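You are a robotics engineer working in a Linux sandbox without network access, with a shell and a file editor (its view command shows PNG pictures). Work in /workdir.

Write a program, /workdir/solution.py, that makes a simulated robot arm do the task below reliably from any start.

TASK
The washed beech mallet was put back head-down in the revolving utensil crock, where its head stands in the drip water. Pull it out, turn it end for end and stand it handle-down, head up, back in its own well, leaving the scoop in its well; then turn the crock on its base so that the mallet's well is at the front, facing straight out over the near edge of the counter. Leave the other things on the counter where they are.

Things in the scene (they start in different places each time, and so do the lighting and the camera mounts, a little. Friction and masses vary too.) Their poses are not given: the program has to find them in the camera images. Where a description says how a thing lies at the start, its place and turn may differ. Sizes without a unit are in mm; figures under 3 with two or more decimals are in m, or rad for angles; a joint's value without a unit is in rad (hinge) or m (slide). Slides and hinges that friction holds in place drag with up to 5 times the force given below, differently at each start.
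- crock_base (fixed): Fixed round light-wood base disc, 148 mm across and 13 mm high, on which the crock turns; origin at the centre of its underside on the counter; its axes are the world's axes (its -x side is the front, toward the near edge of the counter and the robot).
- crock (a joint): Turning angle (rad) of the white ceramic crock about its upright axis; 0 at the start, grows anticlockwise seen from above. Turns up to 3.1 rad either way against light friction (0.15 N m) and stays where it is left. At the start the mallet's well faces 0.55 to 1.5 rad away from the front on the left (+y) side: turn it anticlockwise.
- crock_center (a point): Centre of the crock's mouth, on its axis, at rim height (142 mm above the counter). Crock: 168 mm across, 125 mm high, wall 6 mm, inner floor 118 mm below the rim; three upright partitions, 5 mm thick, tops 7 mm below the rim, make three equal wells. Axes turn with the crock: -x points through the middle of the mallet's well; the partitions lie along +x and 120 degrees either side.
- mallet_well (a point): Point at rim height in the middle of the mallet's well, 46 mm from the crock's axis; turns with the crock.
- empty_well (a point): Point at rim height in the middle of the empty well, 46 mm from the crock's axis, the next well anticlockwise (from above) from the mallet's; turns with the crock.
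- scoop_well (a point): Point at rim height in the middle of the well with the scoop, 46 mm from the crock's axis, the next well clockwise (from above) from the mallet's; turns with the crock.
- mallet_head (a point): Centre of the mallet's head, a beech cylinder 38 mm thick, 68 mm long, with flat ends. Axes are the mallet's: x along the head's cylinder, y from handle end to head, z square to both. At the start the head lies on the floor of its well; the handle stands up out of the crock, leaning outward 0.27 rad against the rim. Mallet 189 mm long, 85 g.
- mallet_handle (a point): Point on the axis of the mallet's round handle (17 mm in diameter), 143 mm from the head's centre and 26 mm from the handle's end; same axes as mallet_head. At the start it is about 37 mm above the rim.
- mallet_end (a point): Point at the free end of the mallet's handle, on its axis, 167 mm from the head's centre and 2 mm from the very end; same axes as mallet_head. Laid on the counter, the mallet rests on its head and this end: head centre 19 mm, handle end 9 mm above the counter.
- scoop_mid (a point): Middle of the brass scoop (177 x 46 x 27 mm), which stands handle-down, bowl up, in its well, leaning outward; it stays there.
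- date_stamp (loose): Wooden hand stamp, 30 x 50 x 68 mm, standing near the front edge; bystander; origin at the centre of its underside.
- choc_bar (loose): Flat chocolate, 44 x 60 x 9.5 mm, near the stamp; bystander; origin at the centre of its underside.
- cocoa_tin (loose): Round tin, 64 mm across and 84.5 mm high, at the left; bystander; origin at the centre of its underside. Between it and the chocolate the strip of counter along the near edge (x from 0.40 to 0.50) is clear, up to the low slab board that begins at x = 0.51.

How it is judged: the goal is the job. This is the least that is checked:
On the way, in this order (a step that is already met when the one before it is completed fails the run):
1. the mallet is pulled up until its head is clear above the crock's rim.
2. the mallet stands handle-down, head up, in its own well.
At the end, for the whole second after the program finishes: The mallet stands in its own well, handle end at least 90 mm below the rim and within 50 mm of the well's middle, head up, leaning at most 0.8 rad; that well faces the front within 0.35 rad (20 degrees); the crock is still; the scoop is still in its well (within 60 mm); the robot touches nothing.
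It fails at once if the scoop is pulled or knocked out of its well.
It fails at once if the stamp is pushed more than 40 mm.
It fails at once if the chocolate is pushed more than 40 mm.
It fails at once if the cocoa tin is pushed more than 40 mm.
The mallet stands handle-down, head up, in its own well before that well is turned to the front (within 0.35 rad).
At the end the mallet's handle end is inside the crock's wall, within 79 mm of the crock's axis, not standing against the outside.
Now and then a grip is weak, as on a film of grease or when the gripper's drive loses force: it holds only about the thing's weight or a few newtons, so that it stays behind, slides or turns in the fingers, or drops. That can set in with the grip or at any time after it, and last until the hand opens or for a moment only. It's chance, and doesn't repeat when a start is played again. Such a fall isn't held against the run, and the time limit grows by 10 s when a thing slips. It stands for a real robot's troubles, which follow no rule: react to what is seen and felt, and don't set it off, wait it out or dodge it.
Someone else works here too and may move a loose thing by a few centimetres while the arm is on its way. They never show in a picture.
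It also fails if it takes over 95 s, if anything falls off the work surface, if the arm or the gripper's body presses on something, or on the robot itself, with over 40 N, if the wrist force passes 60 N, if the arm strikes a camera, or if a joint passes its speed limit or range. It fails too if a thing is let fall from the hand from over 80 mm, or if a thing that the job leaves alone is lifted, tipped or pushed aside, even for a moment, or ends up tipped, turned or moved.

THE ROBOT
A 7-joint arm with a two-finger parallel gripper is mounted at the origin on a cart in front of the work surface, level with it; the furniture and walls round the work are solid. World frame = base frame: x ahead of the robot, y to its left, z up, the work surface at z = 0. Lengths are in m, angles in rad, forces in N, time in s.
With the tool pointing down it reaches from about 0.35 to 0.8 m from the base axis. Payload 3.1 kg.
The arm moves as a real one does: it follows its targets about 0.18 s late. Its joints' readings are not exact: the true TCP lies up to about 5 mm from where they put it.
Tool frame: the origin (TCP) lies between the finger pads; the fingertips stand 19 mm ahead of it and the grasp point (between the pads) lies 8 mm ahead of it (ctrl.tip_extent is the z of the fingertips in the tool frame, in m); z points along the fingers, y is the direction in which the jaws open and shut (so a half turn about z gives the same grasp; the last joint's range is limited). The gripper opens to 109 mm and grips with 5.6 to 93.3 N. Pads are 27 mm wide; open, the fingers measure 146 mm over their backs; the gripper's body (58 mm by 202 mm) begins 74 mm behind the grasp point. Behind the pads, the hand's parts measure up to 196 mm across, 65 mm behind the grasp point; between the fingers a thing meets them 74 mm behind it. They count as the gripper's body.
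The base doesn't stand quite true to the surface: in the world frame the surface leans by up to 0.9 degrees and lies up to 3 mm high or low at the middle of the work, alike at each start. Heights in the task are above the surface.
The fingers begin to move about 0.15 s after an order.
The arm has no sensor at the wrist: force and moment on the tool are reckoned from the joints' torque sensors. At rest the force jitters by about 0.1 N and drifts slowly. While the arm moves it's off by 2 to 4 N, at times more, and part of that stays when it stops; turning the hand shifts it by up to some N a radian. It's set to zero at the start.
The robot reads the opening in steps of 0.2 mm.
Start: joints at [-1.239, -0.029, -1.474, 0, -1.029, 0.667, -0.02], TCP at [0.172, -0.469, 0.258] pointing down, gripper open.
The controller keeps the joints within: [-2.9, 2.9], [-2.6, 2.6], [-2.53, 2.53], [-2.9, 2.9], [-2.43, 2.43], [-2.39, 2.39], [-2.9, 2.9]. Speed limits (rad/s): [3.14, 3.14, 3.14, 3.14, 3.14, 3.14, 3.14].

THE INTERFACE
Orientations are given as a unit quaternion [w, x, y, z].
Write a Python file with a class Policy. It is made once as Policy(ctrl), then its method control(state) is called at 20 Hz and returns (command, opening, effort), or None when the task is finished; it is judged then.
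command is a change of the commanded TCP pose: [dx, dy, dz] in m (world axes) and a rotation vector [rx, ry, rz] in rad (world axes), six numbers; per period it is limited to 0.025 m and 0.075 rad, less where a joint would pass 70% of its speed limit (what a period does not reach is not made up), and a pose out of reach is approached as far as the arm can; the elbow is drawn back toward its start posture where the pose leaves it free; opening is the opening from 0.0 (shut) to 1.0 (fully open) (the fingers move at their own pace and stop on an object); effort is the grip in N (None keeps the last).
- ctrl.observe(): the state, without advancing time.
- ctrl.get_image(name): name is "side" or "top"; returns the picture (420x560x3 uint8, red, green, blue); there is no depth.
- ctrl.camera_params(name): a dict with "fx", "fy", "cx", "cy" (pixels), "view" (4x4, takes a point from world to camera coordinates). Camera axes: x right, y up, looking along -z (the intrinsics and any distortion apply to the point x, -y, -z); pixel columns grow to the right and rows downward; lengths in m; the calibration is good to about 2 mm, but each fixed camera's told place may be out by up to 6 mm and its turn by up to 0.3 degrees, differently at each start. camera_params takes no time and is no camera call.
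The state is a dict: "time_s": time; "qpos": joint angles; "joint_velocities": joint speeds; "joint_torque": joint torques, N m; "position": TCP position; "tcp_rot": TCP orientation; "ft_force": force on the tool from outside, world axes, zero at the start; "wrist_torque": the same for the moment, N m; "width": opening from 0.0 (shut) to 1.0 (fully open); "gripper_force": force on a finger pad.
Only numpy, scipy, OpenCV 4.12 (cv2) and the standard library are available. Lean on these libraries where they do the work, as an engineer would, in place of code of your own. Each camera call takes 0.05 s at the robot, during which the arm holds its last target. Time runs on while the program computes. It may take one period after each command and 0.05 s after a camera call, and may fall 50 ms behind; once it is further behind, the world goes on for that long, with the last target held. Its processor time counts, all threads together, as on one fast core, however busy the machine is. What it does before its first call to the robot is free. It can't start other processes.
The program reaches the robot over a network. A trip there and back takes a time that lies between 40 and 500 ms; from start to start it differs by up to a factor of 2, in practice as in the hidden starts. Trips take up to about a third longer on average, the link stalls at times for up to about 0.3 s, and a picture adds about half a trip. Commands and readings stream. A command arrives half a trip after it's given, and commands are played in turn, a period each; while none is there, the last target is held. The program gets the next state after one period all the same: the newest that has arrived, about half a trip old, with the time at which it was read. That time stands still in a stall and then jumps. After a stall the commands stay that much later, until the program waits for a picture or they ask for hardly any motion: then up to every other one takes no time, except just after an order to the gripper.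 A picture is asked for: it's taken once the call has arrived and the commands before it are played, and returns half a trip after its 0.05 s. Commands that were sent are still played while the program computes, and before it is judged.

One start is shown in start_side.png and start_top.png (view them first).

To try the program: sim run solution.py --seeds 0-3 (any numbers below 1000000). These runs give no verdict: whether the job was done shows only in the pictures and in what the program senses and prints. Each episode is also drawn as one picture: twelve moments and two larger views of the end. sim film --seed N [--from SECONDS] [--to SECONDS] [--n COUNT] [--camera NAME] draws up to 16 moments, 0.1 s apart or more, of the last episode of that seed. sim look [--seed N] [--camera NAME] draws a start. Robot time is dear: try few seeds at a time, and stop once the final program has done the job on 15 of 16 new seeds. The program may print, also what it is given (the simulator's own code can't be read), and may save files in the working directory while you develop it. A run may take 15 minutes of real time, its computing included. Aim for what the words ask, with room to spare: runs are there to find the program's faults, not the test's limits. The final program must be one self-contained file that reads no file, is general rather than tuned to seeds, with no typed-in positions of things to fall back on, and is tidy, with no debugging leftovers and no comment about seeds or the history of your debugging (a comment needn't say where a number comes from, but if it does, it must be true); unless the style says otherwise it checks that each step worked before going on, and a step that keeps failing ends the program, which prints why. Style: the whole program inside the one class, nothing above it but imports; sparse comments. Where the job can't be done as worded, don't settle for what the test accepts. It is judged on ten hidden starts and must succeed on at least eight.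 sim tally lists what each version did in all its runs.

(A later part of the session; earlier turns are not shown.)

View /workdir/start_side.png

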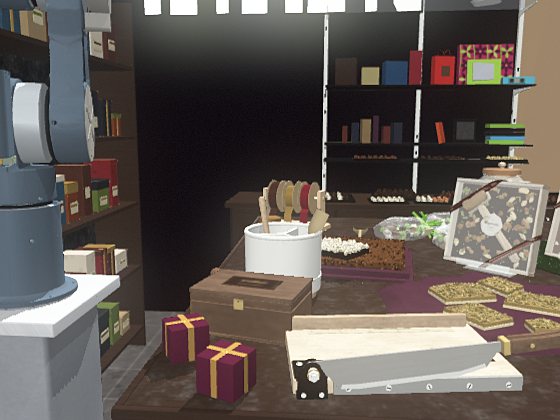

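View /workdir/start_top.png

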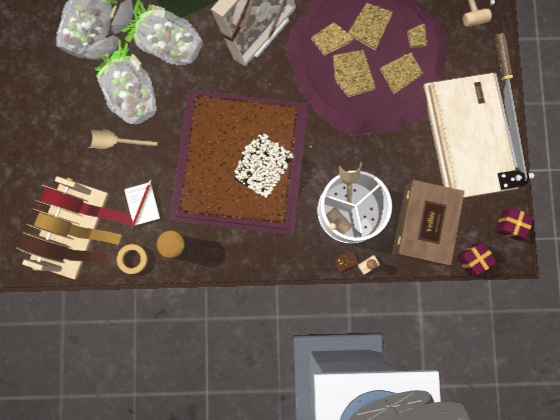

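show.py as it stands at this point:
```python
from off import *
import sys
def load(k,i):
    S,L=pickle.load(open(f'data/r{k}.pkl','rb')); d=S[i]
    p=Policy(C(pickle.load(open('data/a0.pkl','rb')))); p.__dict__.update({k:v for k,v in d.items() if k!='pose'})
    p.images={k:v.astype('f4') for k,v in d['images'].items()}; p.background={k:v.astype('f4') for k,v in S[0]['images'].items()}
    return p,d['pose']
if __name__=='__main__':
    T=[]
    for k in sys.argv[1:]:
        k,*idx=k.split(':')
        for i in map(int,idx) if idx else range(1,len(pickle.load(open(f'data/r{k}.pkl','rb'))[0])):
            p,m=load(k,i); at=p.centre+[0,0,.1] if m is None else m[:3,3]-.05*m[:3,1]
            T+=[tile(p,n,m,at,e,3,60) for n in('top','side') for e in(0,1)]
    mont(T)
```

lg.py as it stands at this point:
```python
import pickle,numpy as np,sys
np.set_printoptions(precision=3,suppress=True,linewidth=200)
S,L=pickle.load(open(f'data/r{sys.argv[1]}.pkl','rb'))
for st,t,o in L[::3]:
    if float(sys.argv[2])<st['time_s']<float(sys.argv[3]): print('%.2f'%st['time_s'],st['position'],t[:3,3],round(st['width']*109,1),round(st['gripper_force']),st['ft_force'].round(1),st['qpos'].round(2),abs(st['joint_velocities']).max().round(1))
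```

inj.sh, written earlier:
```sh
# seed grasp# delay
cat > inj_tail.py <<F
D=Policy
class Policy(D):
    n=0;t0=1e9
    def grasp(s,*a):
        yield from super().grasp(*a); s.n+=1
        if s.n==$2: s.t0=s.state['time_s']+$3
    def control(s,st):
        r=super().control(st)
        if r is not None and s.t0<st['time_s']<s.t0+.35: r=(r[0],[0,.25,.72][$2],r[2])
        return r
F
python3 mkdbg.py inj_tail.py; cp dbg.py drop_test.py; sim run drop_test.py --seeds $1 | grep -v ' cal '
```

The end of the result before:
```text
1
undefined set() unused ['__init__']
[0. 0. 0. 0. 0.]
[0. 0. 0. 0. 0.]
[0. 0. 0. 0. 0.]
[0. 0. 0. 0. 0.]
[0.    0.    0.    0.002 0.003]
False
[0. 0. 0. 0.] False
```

```bash
cd /workdir; bash inj.sh 6 2 1.5 | grep -v fit_head
```

```text
seed 6: ran (71.56 s, 4.33 s of it while the program computed)
  peaks (forces smoothed over 0.04 s; joint_speed as a share of its limit): {'wrist_N': 7.75, 'joint_speed': 0.43}
  printed:
    0.0 found; crock [0.61  0.035 0.006] 0.85 end [ 0.088 -0.001  0.206]
    6.5 found; crock [0.608 0.039 0.004] 0.85 end [0.088 0.    0.205]
    11.1 grasped 16.5 29 [-6.8 -7.5 -0. ] [-0.21  0.83 -0.84  0.52 -0.78  1.32 -2.39]
    18.7 release 16.3 [-6.7 -8.2  2.7] [ 0.89  0.75 -1.1  -0.28 -0.77  0.87 -0.65]
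    23.1    fit_lying 940 0.9 [0.444 0.223 0.017] [ 0.005 -0.998  0.062]
    23.1 found; crock [0.611 0.039 0.004] 0.85 end [ 0.376 -0.107  0.003]
    27.1 grasped 67.8 25 [-6.3 -7.9  0.3] [ 0.06  0.08 -1.94  0.45 -0.86  0.29 -1.71]
    29.6 s: stand_up failed: the mallet slipped from the fingers.
    30.1 release 0.4 [-6.1 -7.5  4. ] [ 0.98  0.74 -0.85 -0.81 -0.97  1.43 -0.95]
    34.1    fit_lying 662 0.9 [0.431 0.141 0.023] [-0.051 -0.997  0.062]
    34.1    fit_anyhow 603 0.91 [0.431 0.141 0.024] [-0.045 -0.996 -0.078]
    34.1 found; crock [0.611 0.039 0.004] 0.85 end [ 0.316 -0.05   0.008]
    40.8    fit_lying 756 0.9 [0.431 0.142 0.022] [-0.057 -0.996  0.062]
    40.8 found; crock [0.611 0.04  0.004] 0.85 end [ 0.316 -0.051  0.008]
    44.8 grasped 67.6 25 [ 0.3 -1.2  2.2] [ 0.03 -0.03 -1.99  0.28 -0.9   0.28  1.55]
    48.8    fit_held 1372 0.88 [0.582 0.071 0.348] [-0.006  0.045  0.999]
    48.8 held [ 0.001  0.003 -0.001] [ 0.045 -0.    -0.009]
    52.7 release 67.6 [ 1.6 -6.2 -1. ] [ 0.79  1.14 -0.86 -1.05 -0.81  1.39  2.46]
    59.1 found; crock [0.61  0.037 0.007] 0.85 end [ 0.026 -0.004  0.024]
    64.1 grasped 4.4 20 [-4.7  4.2 -4. ] [-0.08  0.27 -1.4   0.   -0.85  0.62  0.24]
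    66.5 release 4.9 [-11.7  -3.8   6.6] [-0.07  0.47 -1.17 -0.   -0.78  0.73 -0.58]
    69.6 found; crock [0.61  0.037 0.007] 0.03 end [ 0.026 -0.001  0.024]
    Done: mallet head up, its well +0.03 rad from the front.
    log 27952
seed 6 drawn, picture: /workdir/pics/film_29_6.png
1 run
```

```bash
cd /workdir; bash inj.sh 10 1 1.9 | grep -v fit_head; bash inj.sh 3 2 2.5 | grep -v fit_head; bash inj.sh 1 2 6.0
```

```text
seed 10: ran (72.55 s, 12.34 s of it while the program computed)
  peaks (forces smoothed over 0.04 s; joint_speed as a share of its limit): {'wrist_N': 11.16, 'joint_speed': 0.43}
  printed:
    0.0 found; crock [0.65  0.037 0.009] 0.84 end [0.089 0.004 0.206]
    6.5 found; crock [0.65  0.037 0.006] 0.84 end [0.09  0.002 0.205]
    11.1 grasped 16.3 35 [2.2 1.2 0. ] [-0.13  0.78 -0.81  0.4  -0.74  1.26 -2.38]
    13.8 s: lay_down failed: the mallet slipped from the fingers.
    14.5 release 0.4 [ 4.1 -1.4 -0.6] [-0.07 -0.01 -1.47  0.59 -0.99  0.81 -1.71]
    19.6    fit_lying 230 0.46 [0.623 0.072 0.025] [-0.915  0.399  0.062]
    19.6    fit_anyhow 390 0.65 [0.623 0.07  0.056] [ 0.009 -0.03  -1.   ]
    19.6 found; crock [0.65  0.037 0.006] 0.84 end [ 0.047 -0.004  0.219]
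    25.5 found; crock [0.651 0.036 0.004] 0.84 end [ 0.086 -0.034  0.201]
    30.5 s: lay_down failed: the fingers closed to 0 mm.
    30.9 release 0.4 [ 2.9 -0.5  0.3] [-0.25  0.53 -1.18  0.59 -0.83  0.86 -1.96]
    35.8    fit_lying 245 0.44 [0.633 0.057 0.023] [-0.948  0.313  0.062]
    35.8    fit_anyhow 457 0.72 [0.629 0.07  0.056] [-0.032  0.095 -0.995]
    35.8 found; crock [0.651 0.036 0.004] 0.84 end [0.024 0.001 0.221]
    41.8    fit_lying 226 0.4 [0.632 0.057 0.023] [-0.948  0.313  0.062]
    41.8    fit_anyhow 461 0.74 [0.624 0.072 0.054] [-0.075  0.111 -0.991]
    41.8 found; crock [0.653 0.036 0.004] 0.84 end [0.024 0.    0.217]
    41.8 s: lay_down failed: the handle has moved out of reach.
    48.9    fit_lying 249 0.52 [0.625 0.072 0.023] [-0.915  0.4    0.062]
    48.9    fit_anyhow 470 0.76 [0.623 0.072 0.056] [-0.082  0.118 -0.99 ]
    48.9 found; crock [0.653 0.036 0.004] 0.84 end [0.023 0.001 0.219]
    54.0    fit_lying -15 -0.04 [0.756 0.033 0.027] [ 0.22  -0.973 -0.068]
    54.0    fit_anyhow 2 0.26 [0.759 0.022 0.027] [ 0.29  -0.13  -0.948]
    54.0 found; crock [0.653 0.036 0.008] 0.84 end [ 0.061 -0.032  0.024]
    54.0 s: lay_down failed: the handle has moved out of reach.
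    59.5 found; crock [0.653 0.036 0.008] 0.83 end [ 0.02  -0.003  0.024]
    65.0 grasped 4.4 20 [ 1.6 -5.9 -0.1] [-0.08  0.4  -1.25 -0.   -0.8   0.69  0.23]
    67.3 release 4.4 [ 2.5 -9.5  5. ] [-0.06  0.6  -1.   -0.   -0.73  0.81 -0.59]
    70.5 found; crock [0.653 0.036 0.008] 0.01 end [0.056 0.025 0.024]
    Done: mallet head up, its well +0.01 rad from the front.
    log 44696
seed 10 drawn, picture: /workdir/pics/film_30_10.png
1 run
seed 3: stopped at 105.01 s: out of time (105.01 s, 6.62 s of it while the program computed)
  peaks (forces smoothed over 0.04 s; joint_speed as a share of its limit): {'wrist_N': 28.27, 'joint_speed': 0.44}
  printed:
    0.0 found; crock [0.586 0.031 0.   ] 1.04 end [ 0.087 -0.004  0.207]
    5.7 found; crock [0.586 0.038 0.005] 1.04 end [ 0.088 -0.001  0.206]
    11.3 grasped 16.3 35 [-3.4 -2.8 -2. ] [-0.25  0.62 -1.08  0.54 -0.89  1.05 -2.26]
    18.6 release 16.3 [-1.5 -1.8 -2.1] [ 0.99  0.87 -0.97 -0.34 -0.75  0.98 -0.67]
    24.3    fit_lying 942 0.91 [0.439 0.252 0.019] [ 0.082 -0.995  0.062]
    24.3 found; crock [0.588 0.038 0.005] 1.04 end [ 0.412 -0.053  0.004]
    28.2 grasped 67.6 25 [-1.3 -4.2 -0.9] [-0.02  0.16 -1.92  0.6  -0.86  0.33  1.2 ]
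    31.8 s: stand_up failed: the mallet slipped from the fingers.
    32.6 release 0.4 [-0.8 -3.5 -2.8] [ 0.58  0.87 -0.59 -0.76 -0.77  1.61  2.14]
    37.9    fit_lying 682 0.91 [0.437 0.055 0.024] [ 0.011 -0.998  0.062]
    37.9    fit_anyhow 624 0.92 [0.438 0.055 0.024] [ 0.016 -0.994  0.108]
    37.9 found; crock [0.588 0.038 0.005] 1.04 end [0.237 0.038 0.009]
    43.1    fit_lying 627 0.91 [0.438 0.053 0.024] [ 0.021 -0.998  0.062]
    43.1 found; crock [0.588 0.037 0.005] 1.04 end [0.237 0.04  0.009]
    48.8 s: lay_down failed: the hand met resistance.
    53.9    fit_lying 684 0.92 [0.438 0.053 0.024] [ 0.021 -0.998  0.062]
    53.9    fit_anyhow 625 0.91 [0.438 0.054 0.032] [ 0.025 -0.999 -0.044]
    53.9 found; crock [0.588 0.037 0.005] 1.04 end [0.237 0.04  0.009]
    59.6    fit_lying 616 0.9 [0.439 0.052 0.024] [ 0.017 -0.998  0.062]
    59.6 found; crock [0.588 0.037 0.005] 1.04 end [0.235 0.039 0.008]
    66.0 grasped 16.3 39 [-0.2 -0.5  8.2] [ 0.65  0.34 -1.66 -0.32 -0.88  0.52 -0.84]
    70.8 release 16.3 [-3.7 -0.6  1.9] [ 0.87  0.68 -1.14 -0.19 -0.76  0.79 -0.68]
    76.4    fit_lying 951 0.92 [0.442 0.301 0.018] [ 0.008 -0.998  0.062]
    76.4 found; crock [0.588 0.038 0.005] 1.04 end [ 0.447 -0.091  0.003]
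    80.4 grasped 67.8 25 [ 0.1 -2.  -0.4] [-0.04  0.21 -1.98  0.8  -0.85  0.3   1.11]
    86.1    fit_held 1030 0.81 [0.565 0.073 0.345] [-0.014  0.216  0.976]
    86.1 held [ 0.003  0.    -0.001] [ 0.217  0.    -0.013]
    90.2 release 67.8 [ 0.1 -0.5  3.7] [ 0.75  0.57 -1.25 -0.73 -0.91  0.93  2.35]
    log 99968
    96.2 s: take_stock failed: the arm does not reach its target.
    log 99968
    97.1 found; crock [0.586 0.035 0.005] 1.04 end [ 0.026 -0.024  0.024]
    log 99968
    log 99968
    102.0 grasped 4.4 20 [ 3.4  7.6 -3.3] [-0.08  0.16 -1.51  0.   -0.9   0.56  0.44]
    log 99968
    104.8 release 4.4 [-3.7  1.1 11.7] [-0.07  0.4  -1.25  0.   -0.81  0.68 -0.59]
seed 3 drawn, picture: /workdir/pics/film_31_3.png
1 run
seed 1: ran (54.02 s, 4.19 s of it while the program computed)
  peaks (forces smoothed over 0.04 s; joint_speed as a share of its limit): {'wrist_N': 34.7, 'joint_speed': 0.44}
  printed:
    0.0    fit_head_down 345 0.75 [0.632 0.047 0.043] [ 0.184 -0.226 -0.957]
    0.0 found; crock [ 0.66   0.019 -0.   ] 0.71 end [ 0.088 -0.012  0.205]
    6.5    fit_head_down 381 0.87 [0.633 0.039 0.05 ] [ 0.208 -0.169 -0.964]
    6.5 found; crock [0.667 0.011 0.007] 0.71 end [0.089 0.002 0.206]
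    11.1 grasped 16.3 35 [-4.9  6.4  3.7] [-0.09  0.7  -0.85  0.25 -0.76  1.18 -2.5 ]
    18.5 release 16.3 [-5.3 13.2 -6.2] [ 0.95  0.99 -0.94 -0.49 -0.78  1.13 -0.62]
    24.1    fit_lying 933 0.89 [0.445 0.141 0.019] [ 0.008 -0.998  0.062]
    24.1 found; crock [0.665 0.012 0.004] 0.71 end [ 0.362 -0.083  0.005]
    28.1 grasped 67.6 25 [-0.3 -2.7 -3.9] [-0.38  0.25 -1.91  0.67 -0.92  0.43  0.91]
    32.3    fit_held 1512 0.87 [0.632 0.037 0.344] [0.    0.034 0.999]
    32.3 held [ 0.001 -0.001 -0.003] [ 0.035 -0.     0.   ]
    35.1 s: stand_up failed: the hand met resistance.
    35.5 release 0.4 [-2.7  5.6  2.5] [ 0.6   0.63 -1.1  -0.78 -0.84  0.98  2.16]
    39.8    fit_head_down 597 0.9 [0.623 0.047 0.05 ] [ 0.045 -0.091 -0.995]
    39.8    fit_head_down -66 0.65 [ 0.651 -0.019  0.05 ] [ 0.271 -0.052 -0.961]
    39.8    fit_head_up 1113 0.88 [0.604 0.07  0.183] [-0.303  0.312  0.9  ]
    39.8    fit_head_up 339 0.84 [0.612 0.    0.19 ] [-0.154  0.294  0.943]
    39.8    fit_lying 813 0.96 [ 0.602 -0.21   0.025] [ 0.995 -0.076  0.062]
    39.8    fit_anyhow 881 0.93 [ 0.576 -0.144  0.206] [0.901 0.087 0.425]
    39.8 found; crock [0.667 0.009 0.007] 0.7 end [0.014 0.001 0.024]
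    47.4 grasped 4.6 20 [ 3.5 13.7 -2.1] [-0.12  0.48 -1.15  0.   -0.76  0.74  0.05]
    49.5 release 5.1 [-3.  16.3  6.9] [-0.1   0.66 -0.94  0.   -0.7   0.85 -0.62]
    52.1    fit_head_up 1058 0.82 [0.578 0.019 0.183] [-0.426  0.08   0.901]
    52.1 found; crock [0.667 0.009 0.007] 0.05 end [0.017 0.004 0.024]
    Done: mallet head up, its well +0.05 rad from the front.
    log 27740
seed 1 drawn, picture: /workdir/pics/film_32_1.png
1 run
```

```bash
cd /workdir; mkdir -p keep; for k in 44696 99968 27740 27952; do cp data/r$k.pkl data/rd$k.pkl; done; python3 show.py d44696:2:3:4:7 d99968:4; python3 lg.py d99968 46.5 49.3;  python3 lg.py d99968 90.2 96.5; sim tally | tail -6
```

View /workdir/m.png

```text
46.53 [0.435 0.166 0.03 ] [0.435 0.166 0.03 ] 46.1 0 [-2.1 -3.3 -1.1] [ 0.65  0.31 -1.67 -0.32 -0.87  0.54 -0.85] 0.0
46.68 [0.436 0.166 0.029] [0.435 0.166 0.029] 46.1 0 [-2.  -4.  -0.4] [ 0.65  0.31 -1.67 -0.32 -0.87  0.53 -0.85] 0.0
46.83 [0.436 0.166 0.029] [0.435 0.166 0.027] 46.1 0 [-1.8 -3.7 -1. ] [ 0.65  0.31 -1.67 -0.32 -0.87  0.53 -0.85] 0.0
46.98 [0.435 0.166 0.028] [0.435 0.166 0.026] 46.1 0 [-2.5 -2.8 -0.3] [ 0.65  0.32 -1.67 -0.32 -0.87  0.53 -0.85] 0.0
47.13 [0.435 0.166 0.027] [0.435 0.166 0.024] 46.1 0 [-2.  -2.7 -0.9] [ 0.65  0.32 -1.67 -0.32 -0.87  0.53 -0.85] 0.0
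47.28 [0.435 0.165 0.026] [0.435 0.166 0.023] 46.1 0 [-3.  -4.1 -1.6] [ 0.65  0.32 -1.67 -0.32 -0.87  0.53 -0.85] 0.0
47.43 [0.435 0.165 0.024] [0.435 0.166 0.021] 46.1 0 [-3.3 -2.2 -1.2] [ 0.65  0.32 -1.67 -0.32 -0.87  0.53 -0.85] 0.0
47.58 [0.435 0.165 0.023] [0.435 0.166 0.02 ] 46.1 2 [-3.5 -2.6  2.6] [ 0.65  0.33 -1.67 -0.32 -0.87  0.53 -0.85] 0.0
47.73 [0.435 0.165 0.022] [0.435 0.166 0.02 ] 46.1 6 [-5.8 -1.8 11.8] [ 0.65  0.33 -1.67 -0.32 -0.87  0.53 -0.85] 0.0
47.88 [0.435 0.165 0.022] [0.435 0.166 0.02 ] 45.8 11 [-7.7  1.  20.9] [ 0.65  0.33 -1.66 -0.32 -0.87  0.53 -0.85] 0.0
48.03 [0.435 0.165 0.022] [0.435 0.166 0.021] 45.8 12 [-8.2  1.5 23.1] [ 0.65  0.33 -1.66 -0.32 -0.87  0.53 -0.84] 0.0
48.18 [0.435 0.165 0.022] [0.435 0.165 0.023] 45.8 12 [-8.7  1.6 23.6] [ 0.65  0.33 -1.66 -0.32 -0.87  0.53 -0.84] 0.0
48.33 [0.435 0.165 0.022] [0.435 0.165 0.024] 45.8 11 [-7.9  1.3 20.5] [ 0.65  0.33 -1.66 -0.32 -0.87  0.53 -0.84] 0.0
48.48 [0.435 0.165 0.022] [0.435 0.165 0.024] 45.8 6 [-6.1  1.5 11.7] [ 0.65  0.33 -1.66 -0.32 -0.87  0.52 -0.85] 0.0
48.63 [0.435 0.165 0.023] [0.435 0.165 0.023] 46.1 5 [-6.   1.5  8.7] [ 0.65  0.33 -1.66 -0.32 -0.87  0.52 -0.85] 0.0
48.78 [0.435 0.165 0.023] [0.435 0.165 0.022] 46.1 4 [-5.7  1.6  7.8] [ 0.65  0.33 -1.66 -0.32 -0.87  0.52 -0.85] 0.0
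48.93 [0.435 0.165 0.023] [0.435 0.165 0.022] 46.1 4 [-5.7  1.7  7.5] [ 0.65  0.33 -1.66 -0.32 -0.88  0.52 -0.85] 0.0
49.08 [0.435 0.165 0.023] [0.435 0.165 0.022] 46.1 5 [-5.6  1.7  8.4] [ 0.65  0.33 -1.66 -0.32 -0.88  0.52 -0.85] 0.0
49.23 [0.435 0.165 0.022] [0.435 0.167 0.025] 46.1 5 [-5.8  1.4  8.9] [ 0.65  0.33 -1.66 -0.32 -0.88  0.52 -0.84] 0.0
90.35 [0.549 0.117 0.197] [0.549 0.117 0.197] 67.8 25 [ 0.1 -0.2  3.9] [ 0.75  0.57 -1.25 -0.73 -0.91  0.93  2.35] 0.0
90.50 [0.549 0.117 0.197] [0.549 0.117 0.197] 67.8 25 [0.8 0.1 4.3] [ 0.75  0.57 -1.25 -0.73 -0.91  0.93  2.35] 0.0
90.65 [0.549 0.116 0.196] [0.549 0.117 0.197] 87.9 0 [ 0.6 -1.9 -1.4] [ 0.75  0.57 -1.25 -0.73 -0.92  0.93  2.35] 0.0
90.80 [0.549 0.117 0.196] [0.549 0.117 0.197] 107.5 0 [ 1.  -2.1 -1.3] [ 0.75  0.57 -1.25 -0.73 -0.92  0.92  2.35] 0.0
90.95 [0.549 0.117 0.196] [0.549 0.118 0.197] 109.0 0 [ 0.7 -2.5 -2.2] [ 0.75  0.57 -1.25 -0.73 -0.92  0.92  2.35] 0.0
91.10 [0.549 0.117 0.196] [0.548 0.128 0.205] 109.0 0 [ 0.1 -2.1 -2.7] [ 0.75  0.57 -1.25 -0.73 -0.92  0.92  2.35] 0.0
91.25 [0.549 0.118 0.197] [0.545 0.143 0.218] 109.0 0 [ 1.  -3.3 -2.4] [ 0.75  0.57 -1.25 -0.73 -0.92  0.92  2.35] 0.1
91.40 [0.548 0.126 0.203] [0.543 0.157 0.229] 109.0 0 [ 0.5 -1.7 -2.6] [ 0.76  0.57 -1.23 -0.73 -0.92  0.94  2.35] 0.2
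91.55 [0.546 0.141 0.215] [0.542 0.163 0.234] 109.0 0 [ 0.1 -2.5 -1.7] [ 0.78  0.58 -1.19 -0.73 -0.92  0.97  2.34] 0.3
91.70 [0.544 0.155 0.227] [0.542 0.163 0.241] 109.0 0 [ 0.3 -0.8 -2. ] [ 0.79  0.59 -1.15 -0.73 -0.92  1.    2.34] 0.2
91.85 [0.543 0.162 0.233] [0.542 0.163 0.26 ] 109.0 0 [ 0.4 -0.6 -3.2] [ 0.8   0.6  -1.13 -0.73 -0.92  1.02  2.33] 0.1
92.00 [0.541 0.162 0.237] [0.542 0.163 0.289] 109.0 0 [ 0.2 -1.  -3.6] [ 0.8   0.6  -1.12 -0.73 -0.93  1.03  2.33] 0.1
92.15 [0.541 0.162 0.255] [0.544 0.151 0.29 ] 109.0 0 [-0.5 -1.9 -1.9] [ 0.81  0.59 -1.11 -0.74 -0.93  1.04  2.31] 0.2
92.30 [0.542 0.164 0.281] [0.547 0.135 0.29 ] 109.0 0 [-0.3 -0.  -1.7] [ 0.81  0.56 -1.08 -0.75 -0.94  1.07  2.26] 0.5
92.45 [0.544 0.155 0.291] [0.55  0.117 0.29 ] 109.0 0 [ 0.1  0.9 -3. ] [ 0.78  0.54 -1.07 -0.72 -0.94  1.08  2.16] 0.8
92.60 [0.546 0.139 0.291] [0.554 0.097 0.29 ] 109.0 0 [-0.3 -1.1 -2.5] [ 0.72  0.53 -1.05 -0.68 -0.94  1.08  2.02] 1.0
92.75 [0.549 0.121 0.291] [0.557 0.076 0.29 ] 109.0 0 [-0.9 -0.3 -2. ] [ 0.66  0.51 -1.04 -0.63 -0.93  1.09  1.85] 1.2
92.90 [0.552 0.101 0.292] [0.561 0.055 0.29 ] 109.0 0 [-0.7 -2.4 -4.8] [ 0.58  0.49 -1.03 -0.57 -0.92  1.09  1.66] 1.3
93.05 [0.555 0.08  0.292] [0.565 0.033 0.29 ] 109.0 0 [ 0.7 -1.4 -2.1] [ 0.5   0.47 -1.02 -0.51 -0.92  1.08  1.46] 1.3
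93.20 [0.559 0.059 0.292] [0.569 0.011 0.29 ] 109.0 0 [-0.3 -1.2 -4.7] [ 0.42  0.44 -1.02 -0.44 -0.91  1.07  1.26] 1.4
93.35 [0.563 0.037 0.293] [ 0.572 -0.009  0.29 ] 109.0 0 [-0.3 -0.6 -2.4] [ 0.33  0.41 -1.03 -0.38 -0.91  1.05  1.05] 1.4
93.50 [0.566 0.015 0.293] [ 0.576 -0.028  0.29 ] 109.0 0 [-2.4  0.  -2.9] [ 0.24  0.38 -1.04 -0.31 -0.91  1.03  0.84] 1.4
93.65 [ 0.57  -0.006  0.293] [ 0.579 -0.045  0.29 ] 109.0 0 [-1.5  0.6 -2.6] [ 0.16  0.35 -1.06 -0.25 -0.9   1.    0.64] 1.3
93.80 [ 0.573 -0.026  0.293] [ 0.581 -0.06   0.291] 109.0 0 [-1.2 -0.6 -2.1] [ 0.09  0.32 -1.07 -0.19 -0.9   0.98  0.46] 1.2
93.87 [ 0.574 -0.033  0.293] [ 0.583 -0.072  0.294] 109.0 0 [-0.8 -0.1 -2.5] [ 0.05  0.31 -1.08 -0.17 -0.9   0.96  0.38] 1.1
94.10 [ 0.577 -0.058  0.294] [ 0.585 -0.08   0.296] 109.0 0 [-3.9 -2.6 -1.6] [-0.04  0.27 -1.11 -0.1  -0.9   0.92  0.15] 0.5
94.25 [ 0.579 -0.063  0.295] [ 0.586 -0.085  0.297] 109.0 0 [-2.   0.2 -1.5] [-0.07  0.26 -1.12 -0.08 -0.9   0.91  0.08] 0.6
94.40 [ 0.581 -0.073  0.297] [ 0.586 -0.086  0.297] 109.0 0 [-3.1 -0.5 -2.4] [-0.1   0.24 -1.13 -0.05 -0.9   0.89 -0.02] 0.6
94.55 [ 0.582 -0.081  0.299] [ 0.586 -0.086  0.297] 109.0 0 [-1.9 -1.  -1.9] [-0.14  0.23 -1.14 -0.03 -0.9   0.88 -0.1 ] 0.4
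94.70 [ 0.583 -0.086  0.3  ] [ 0.586 -0.086  0.297] 109.0 0 [-3.2 -0.6 -1.9] [-0.15  0.23 -1.14 -0.01 -0.9   0.87 -0.15] 0.2
94.85 [ 0.584 -0.086  0.299] [ 0.585 -0.086  0.298] 109.0 0 [-3.4 -1.3 -1.2] [-0.16  0.23 -1.15 -0.   -0.9   0.87 -0.16] 0.0
95.00 [ 0.585 -0.086  0.298] [ 0.586 -0.086  0.297] 109.0 0 [-3.5 -1.1 -0.7] [-0.16  0.23 -1.15 -0.   -0.9   0.87 -0.16] 0.0
95.15 [ 0.586 -0.086  0.297] [ 0.586 -0.086  0.297] 109.0 0 [-2.4 -0.5 -0.8] [-0.16  0.23 -1.15 -0.   -0.9   0.87 -0.16] 0.0
95.30 [ 0.586 -0.086  0.295] [ 0.586 -0.086  0.297] 109.0 0 [-1.4  0.  -0.3] [-0.16  0.24 -1.15  0.   -0.9   0.86 -0.16] 0.0
95.45 [ 0.587 -0.086  0.294] [ 0.586 -0.086  0.295] 109.0 0 [-2.8  1.1 -1.4] [-0.16  0.24 -1.14  0.   -0.9   0.86 -0.17] 0.0
95.60 [ 0.587 -0.086  0.295] [ 0.586 -0.086  0.297] 109.0 0 [-2.3 -0.8 -1.4] [-0.16  0.24 -1.14  0.   -0.9   0.86 -0.17] 0.0
95.75 [ 0.588 -0.086  0.296] [ 0.586 -0.086  0.297] 109.0 0 [-1.5 -0.6 -1. ] [-0.16  0.24 -1.14  0.   -0.9   0.86 -0.17] 0.0
95.90 [ 0.588 -0.086  0.297] [ 0.586 -0.086  0.297] 109.0 0 [-1.  -0.7 -1.1] [-0.16  0.24 -1.14  0.   -0.9   0.86 -0.16] 0.0
96.04 [ 0.587 -0.086  0.298] [ 0.586 -0.086  0.297] 109.0 0 [-1.4 -1.4 -1.7] [-0.16  0.24 -1.14  0.   -0.9   0.86 -0.16] 0.0
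96.20 [ 0.587 -0.086  0.298] [ 0.586 -0.086  0.297] 109.0 0 [-1.4 -1.4 -1.3] [-0.16  0.24 -1.14  0.   -0.9   0.86 -0.16] 0.0
96.35 [ 0.586 -0.086  0.298] [ 0.586 -0.086  0.297] 109.0 0 [-1.8 -1.9 -1.5] [-0.16  0.24 -1.14 -0.   -0.9   0.86 -0.16] 0.0
version 12, drop_test.py: 1 runs, on seeds 10; peak wrist force 1 N, highest fall 0 mm, largest shift of a thing to be left alone 0 mm
version 13, drop_test.py: 1 runs, on seeds 6; peak wrist force 8 N, highest fall 21 mm, largest shift of a thing to be left alone 0 mm
version 14, drop_test.py: 1 runs, on seeds 10; peak wrist force 11 N, highest fall 67 mm, largest shift of a thing to be left alone 0 mm
version 15, drop_test.py: 1 runs, on seeds 3; peak wrist force 28 N, highest fall 136 mm, largest shift of a thing to be left alone 0 mm
version 16, drop_test.py: 1 runs, on seeds 1; peak wrist force 35 N, highest fall 42 mm, largest shift of a thing to be left alone 0 mm
The program as it stands hasn't run.
```

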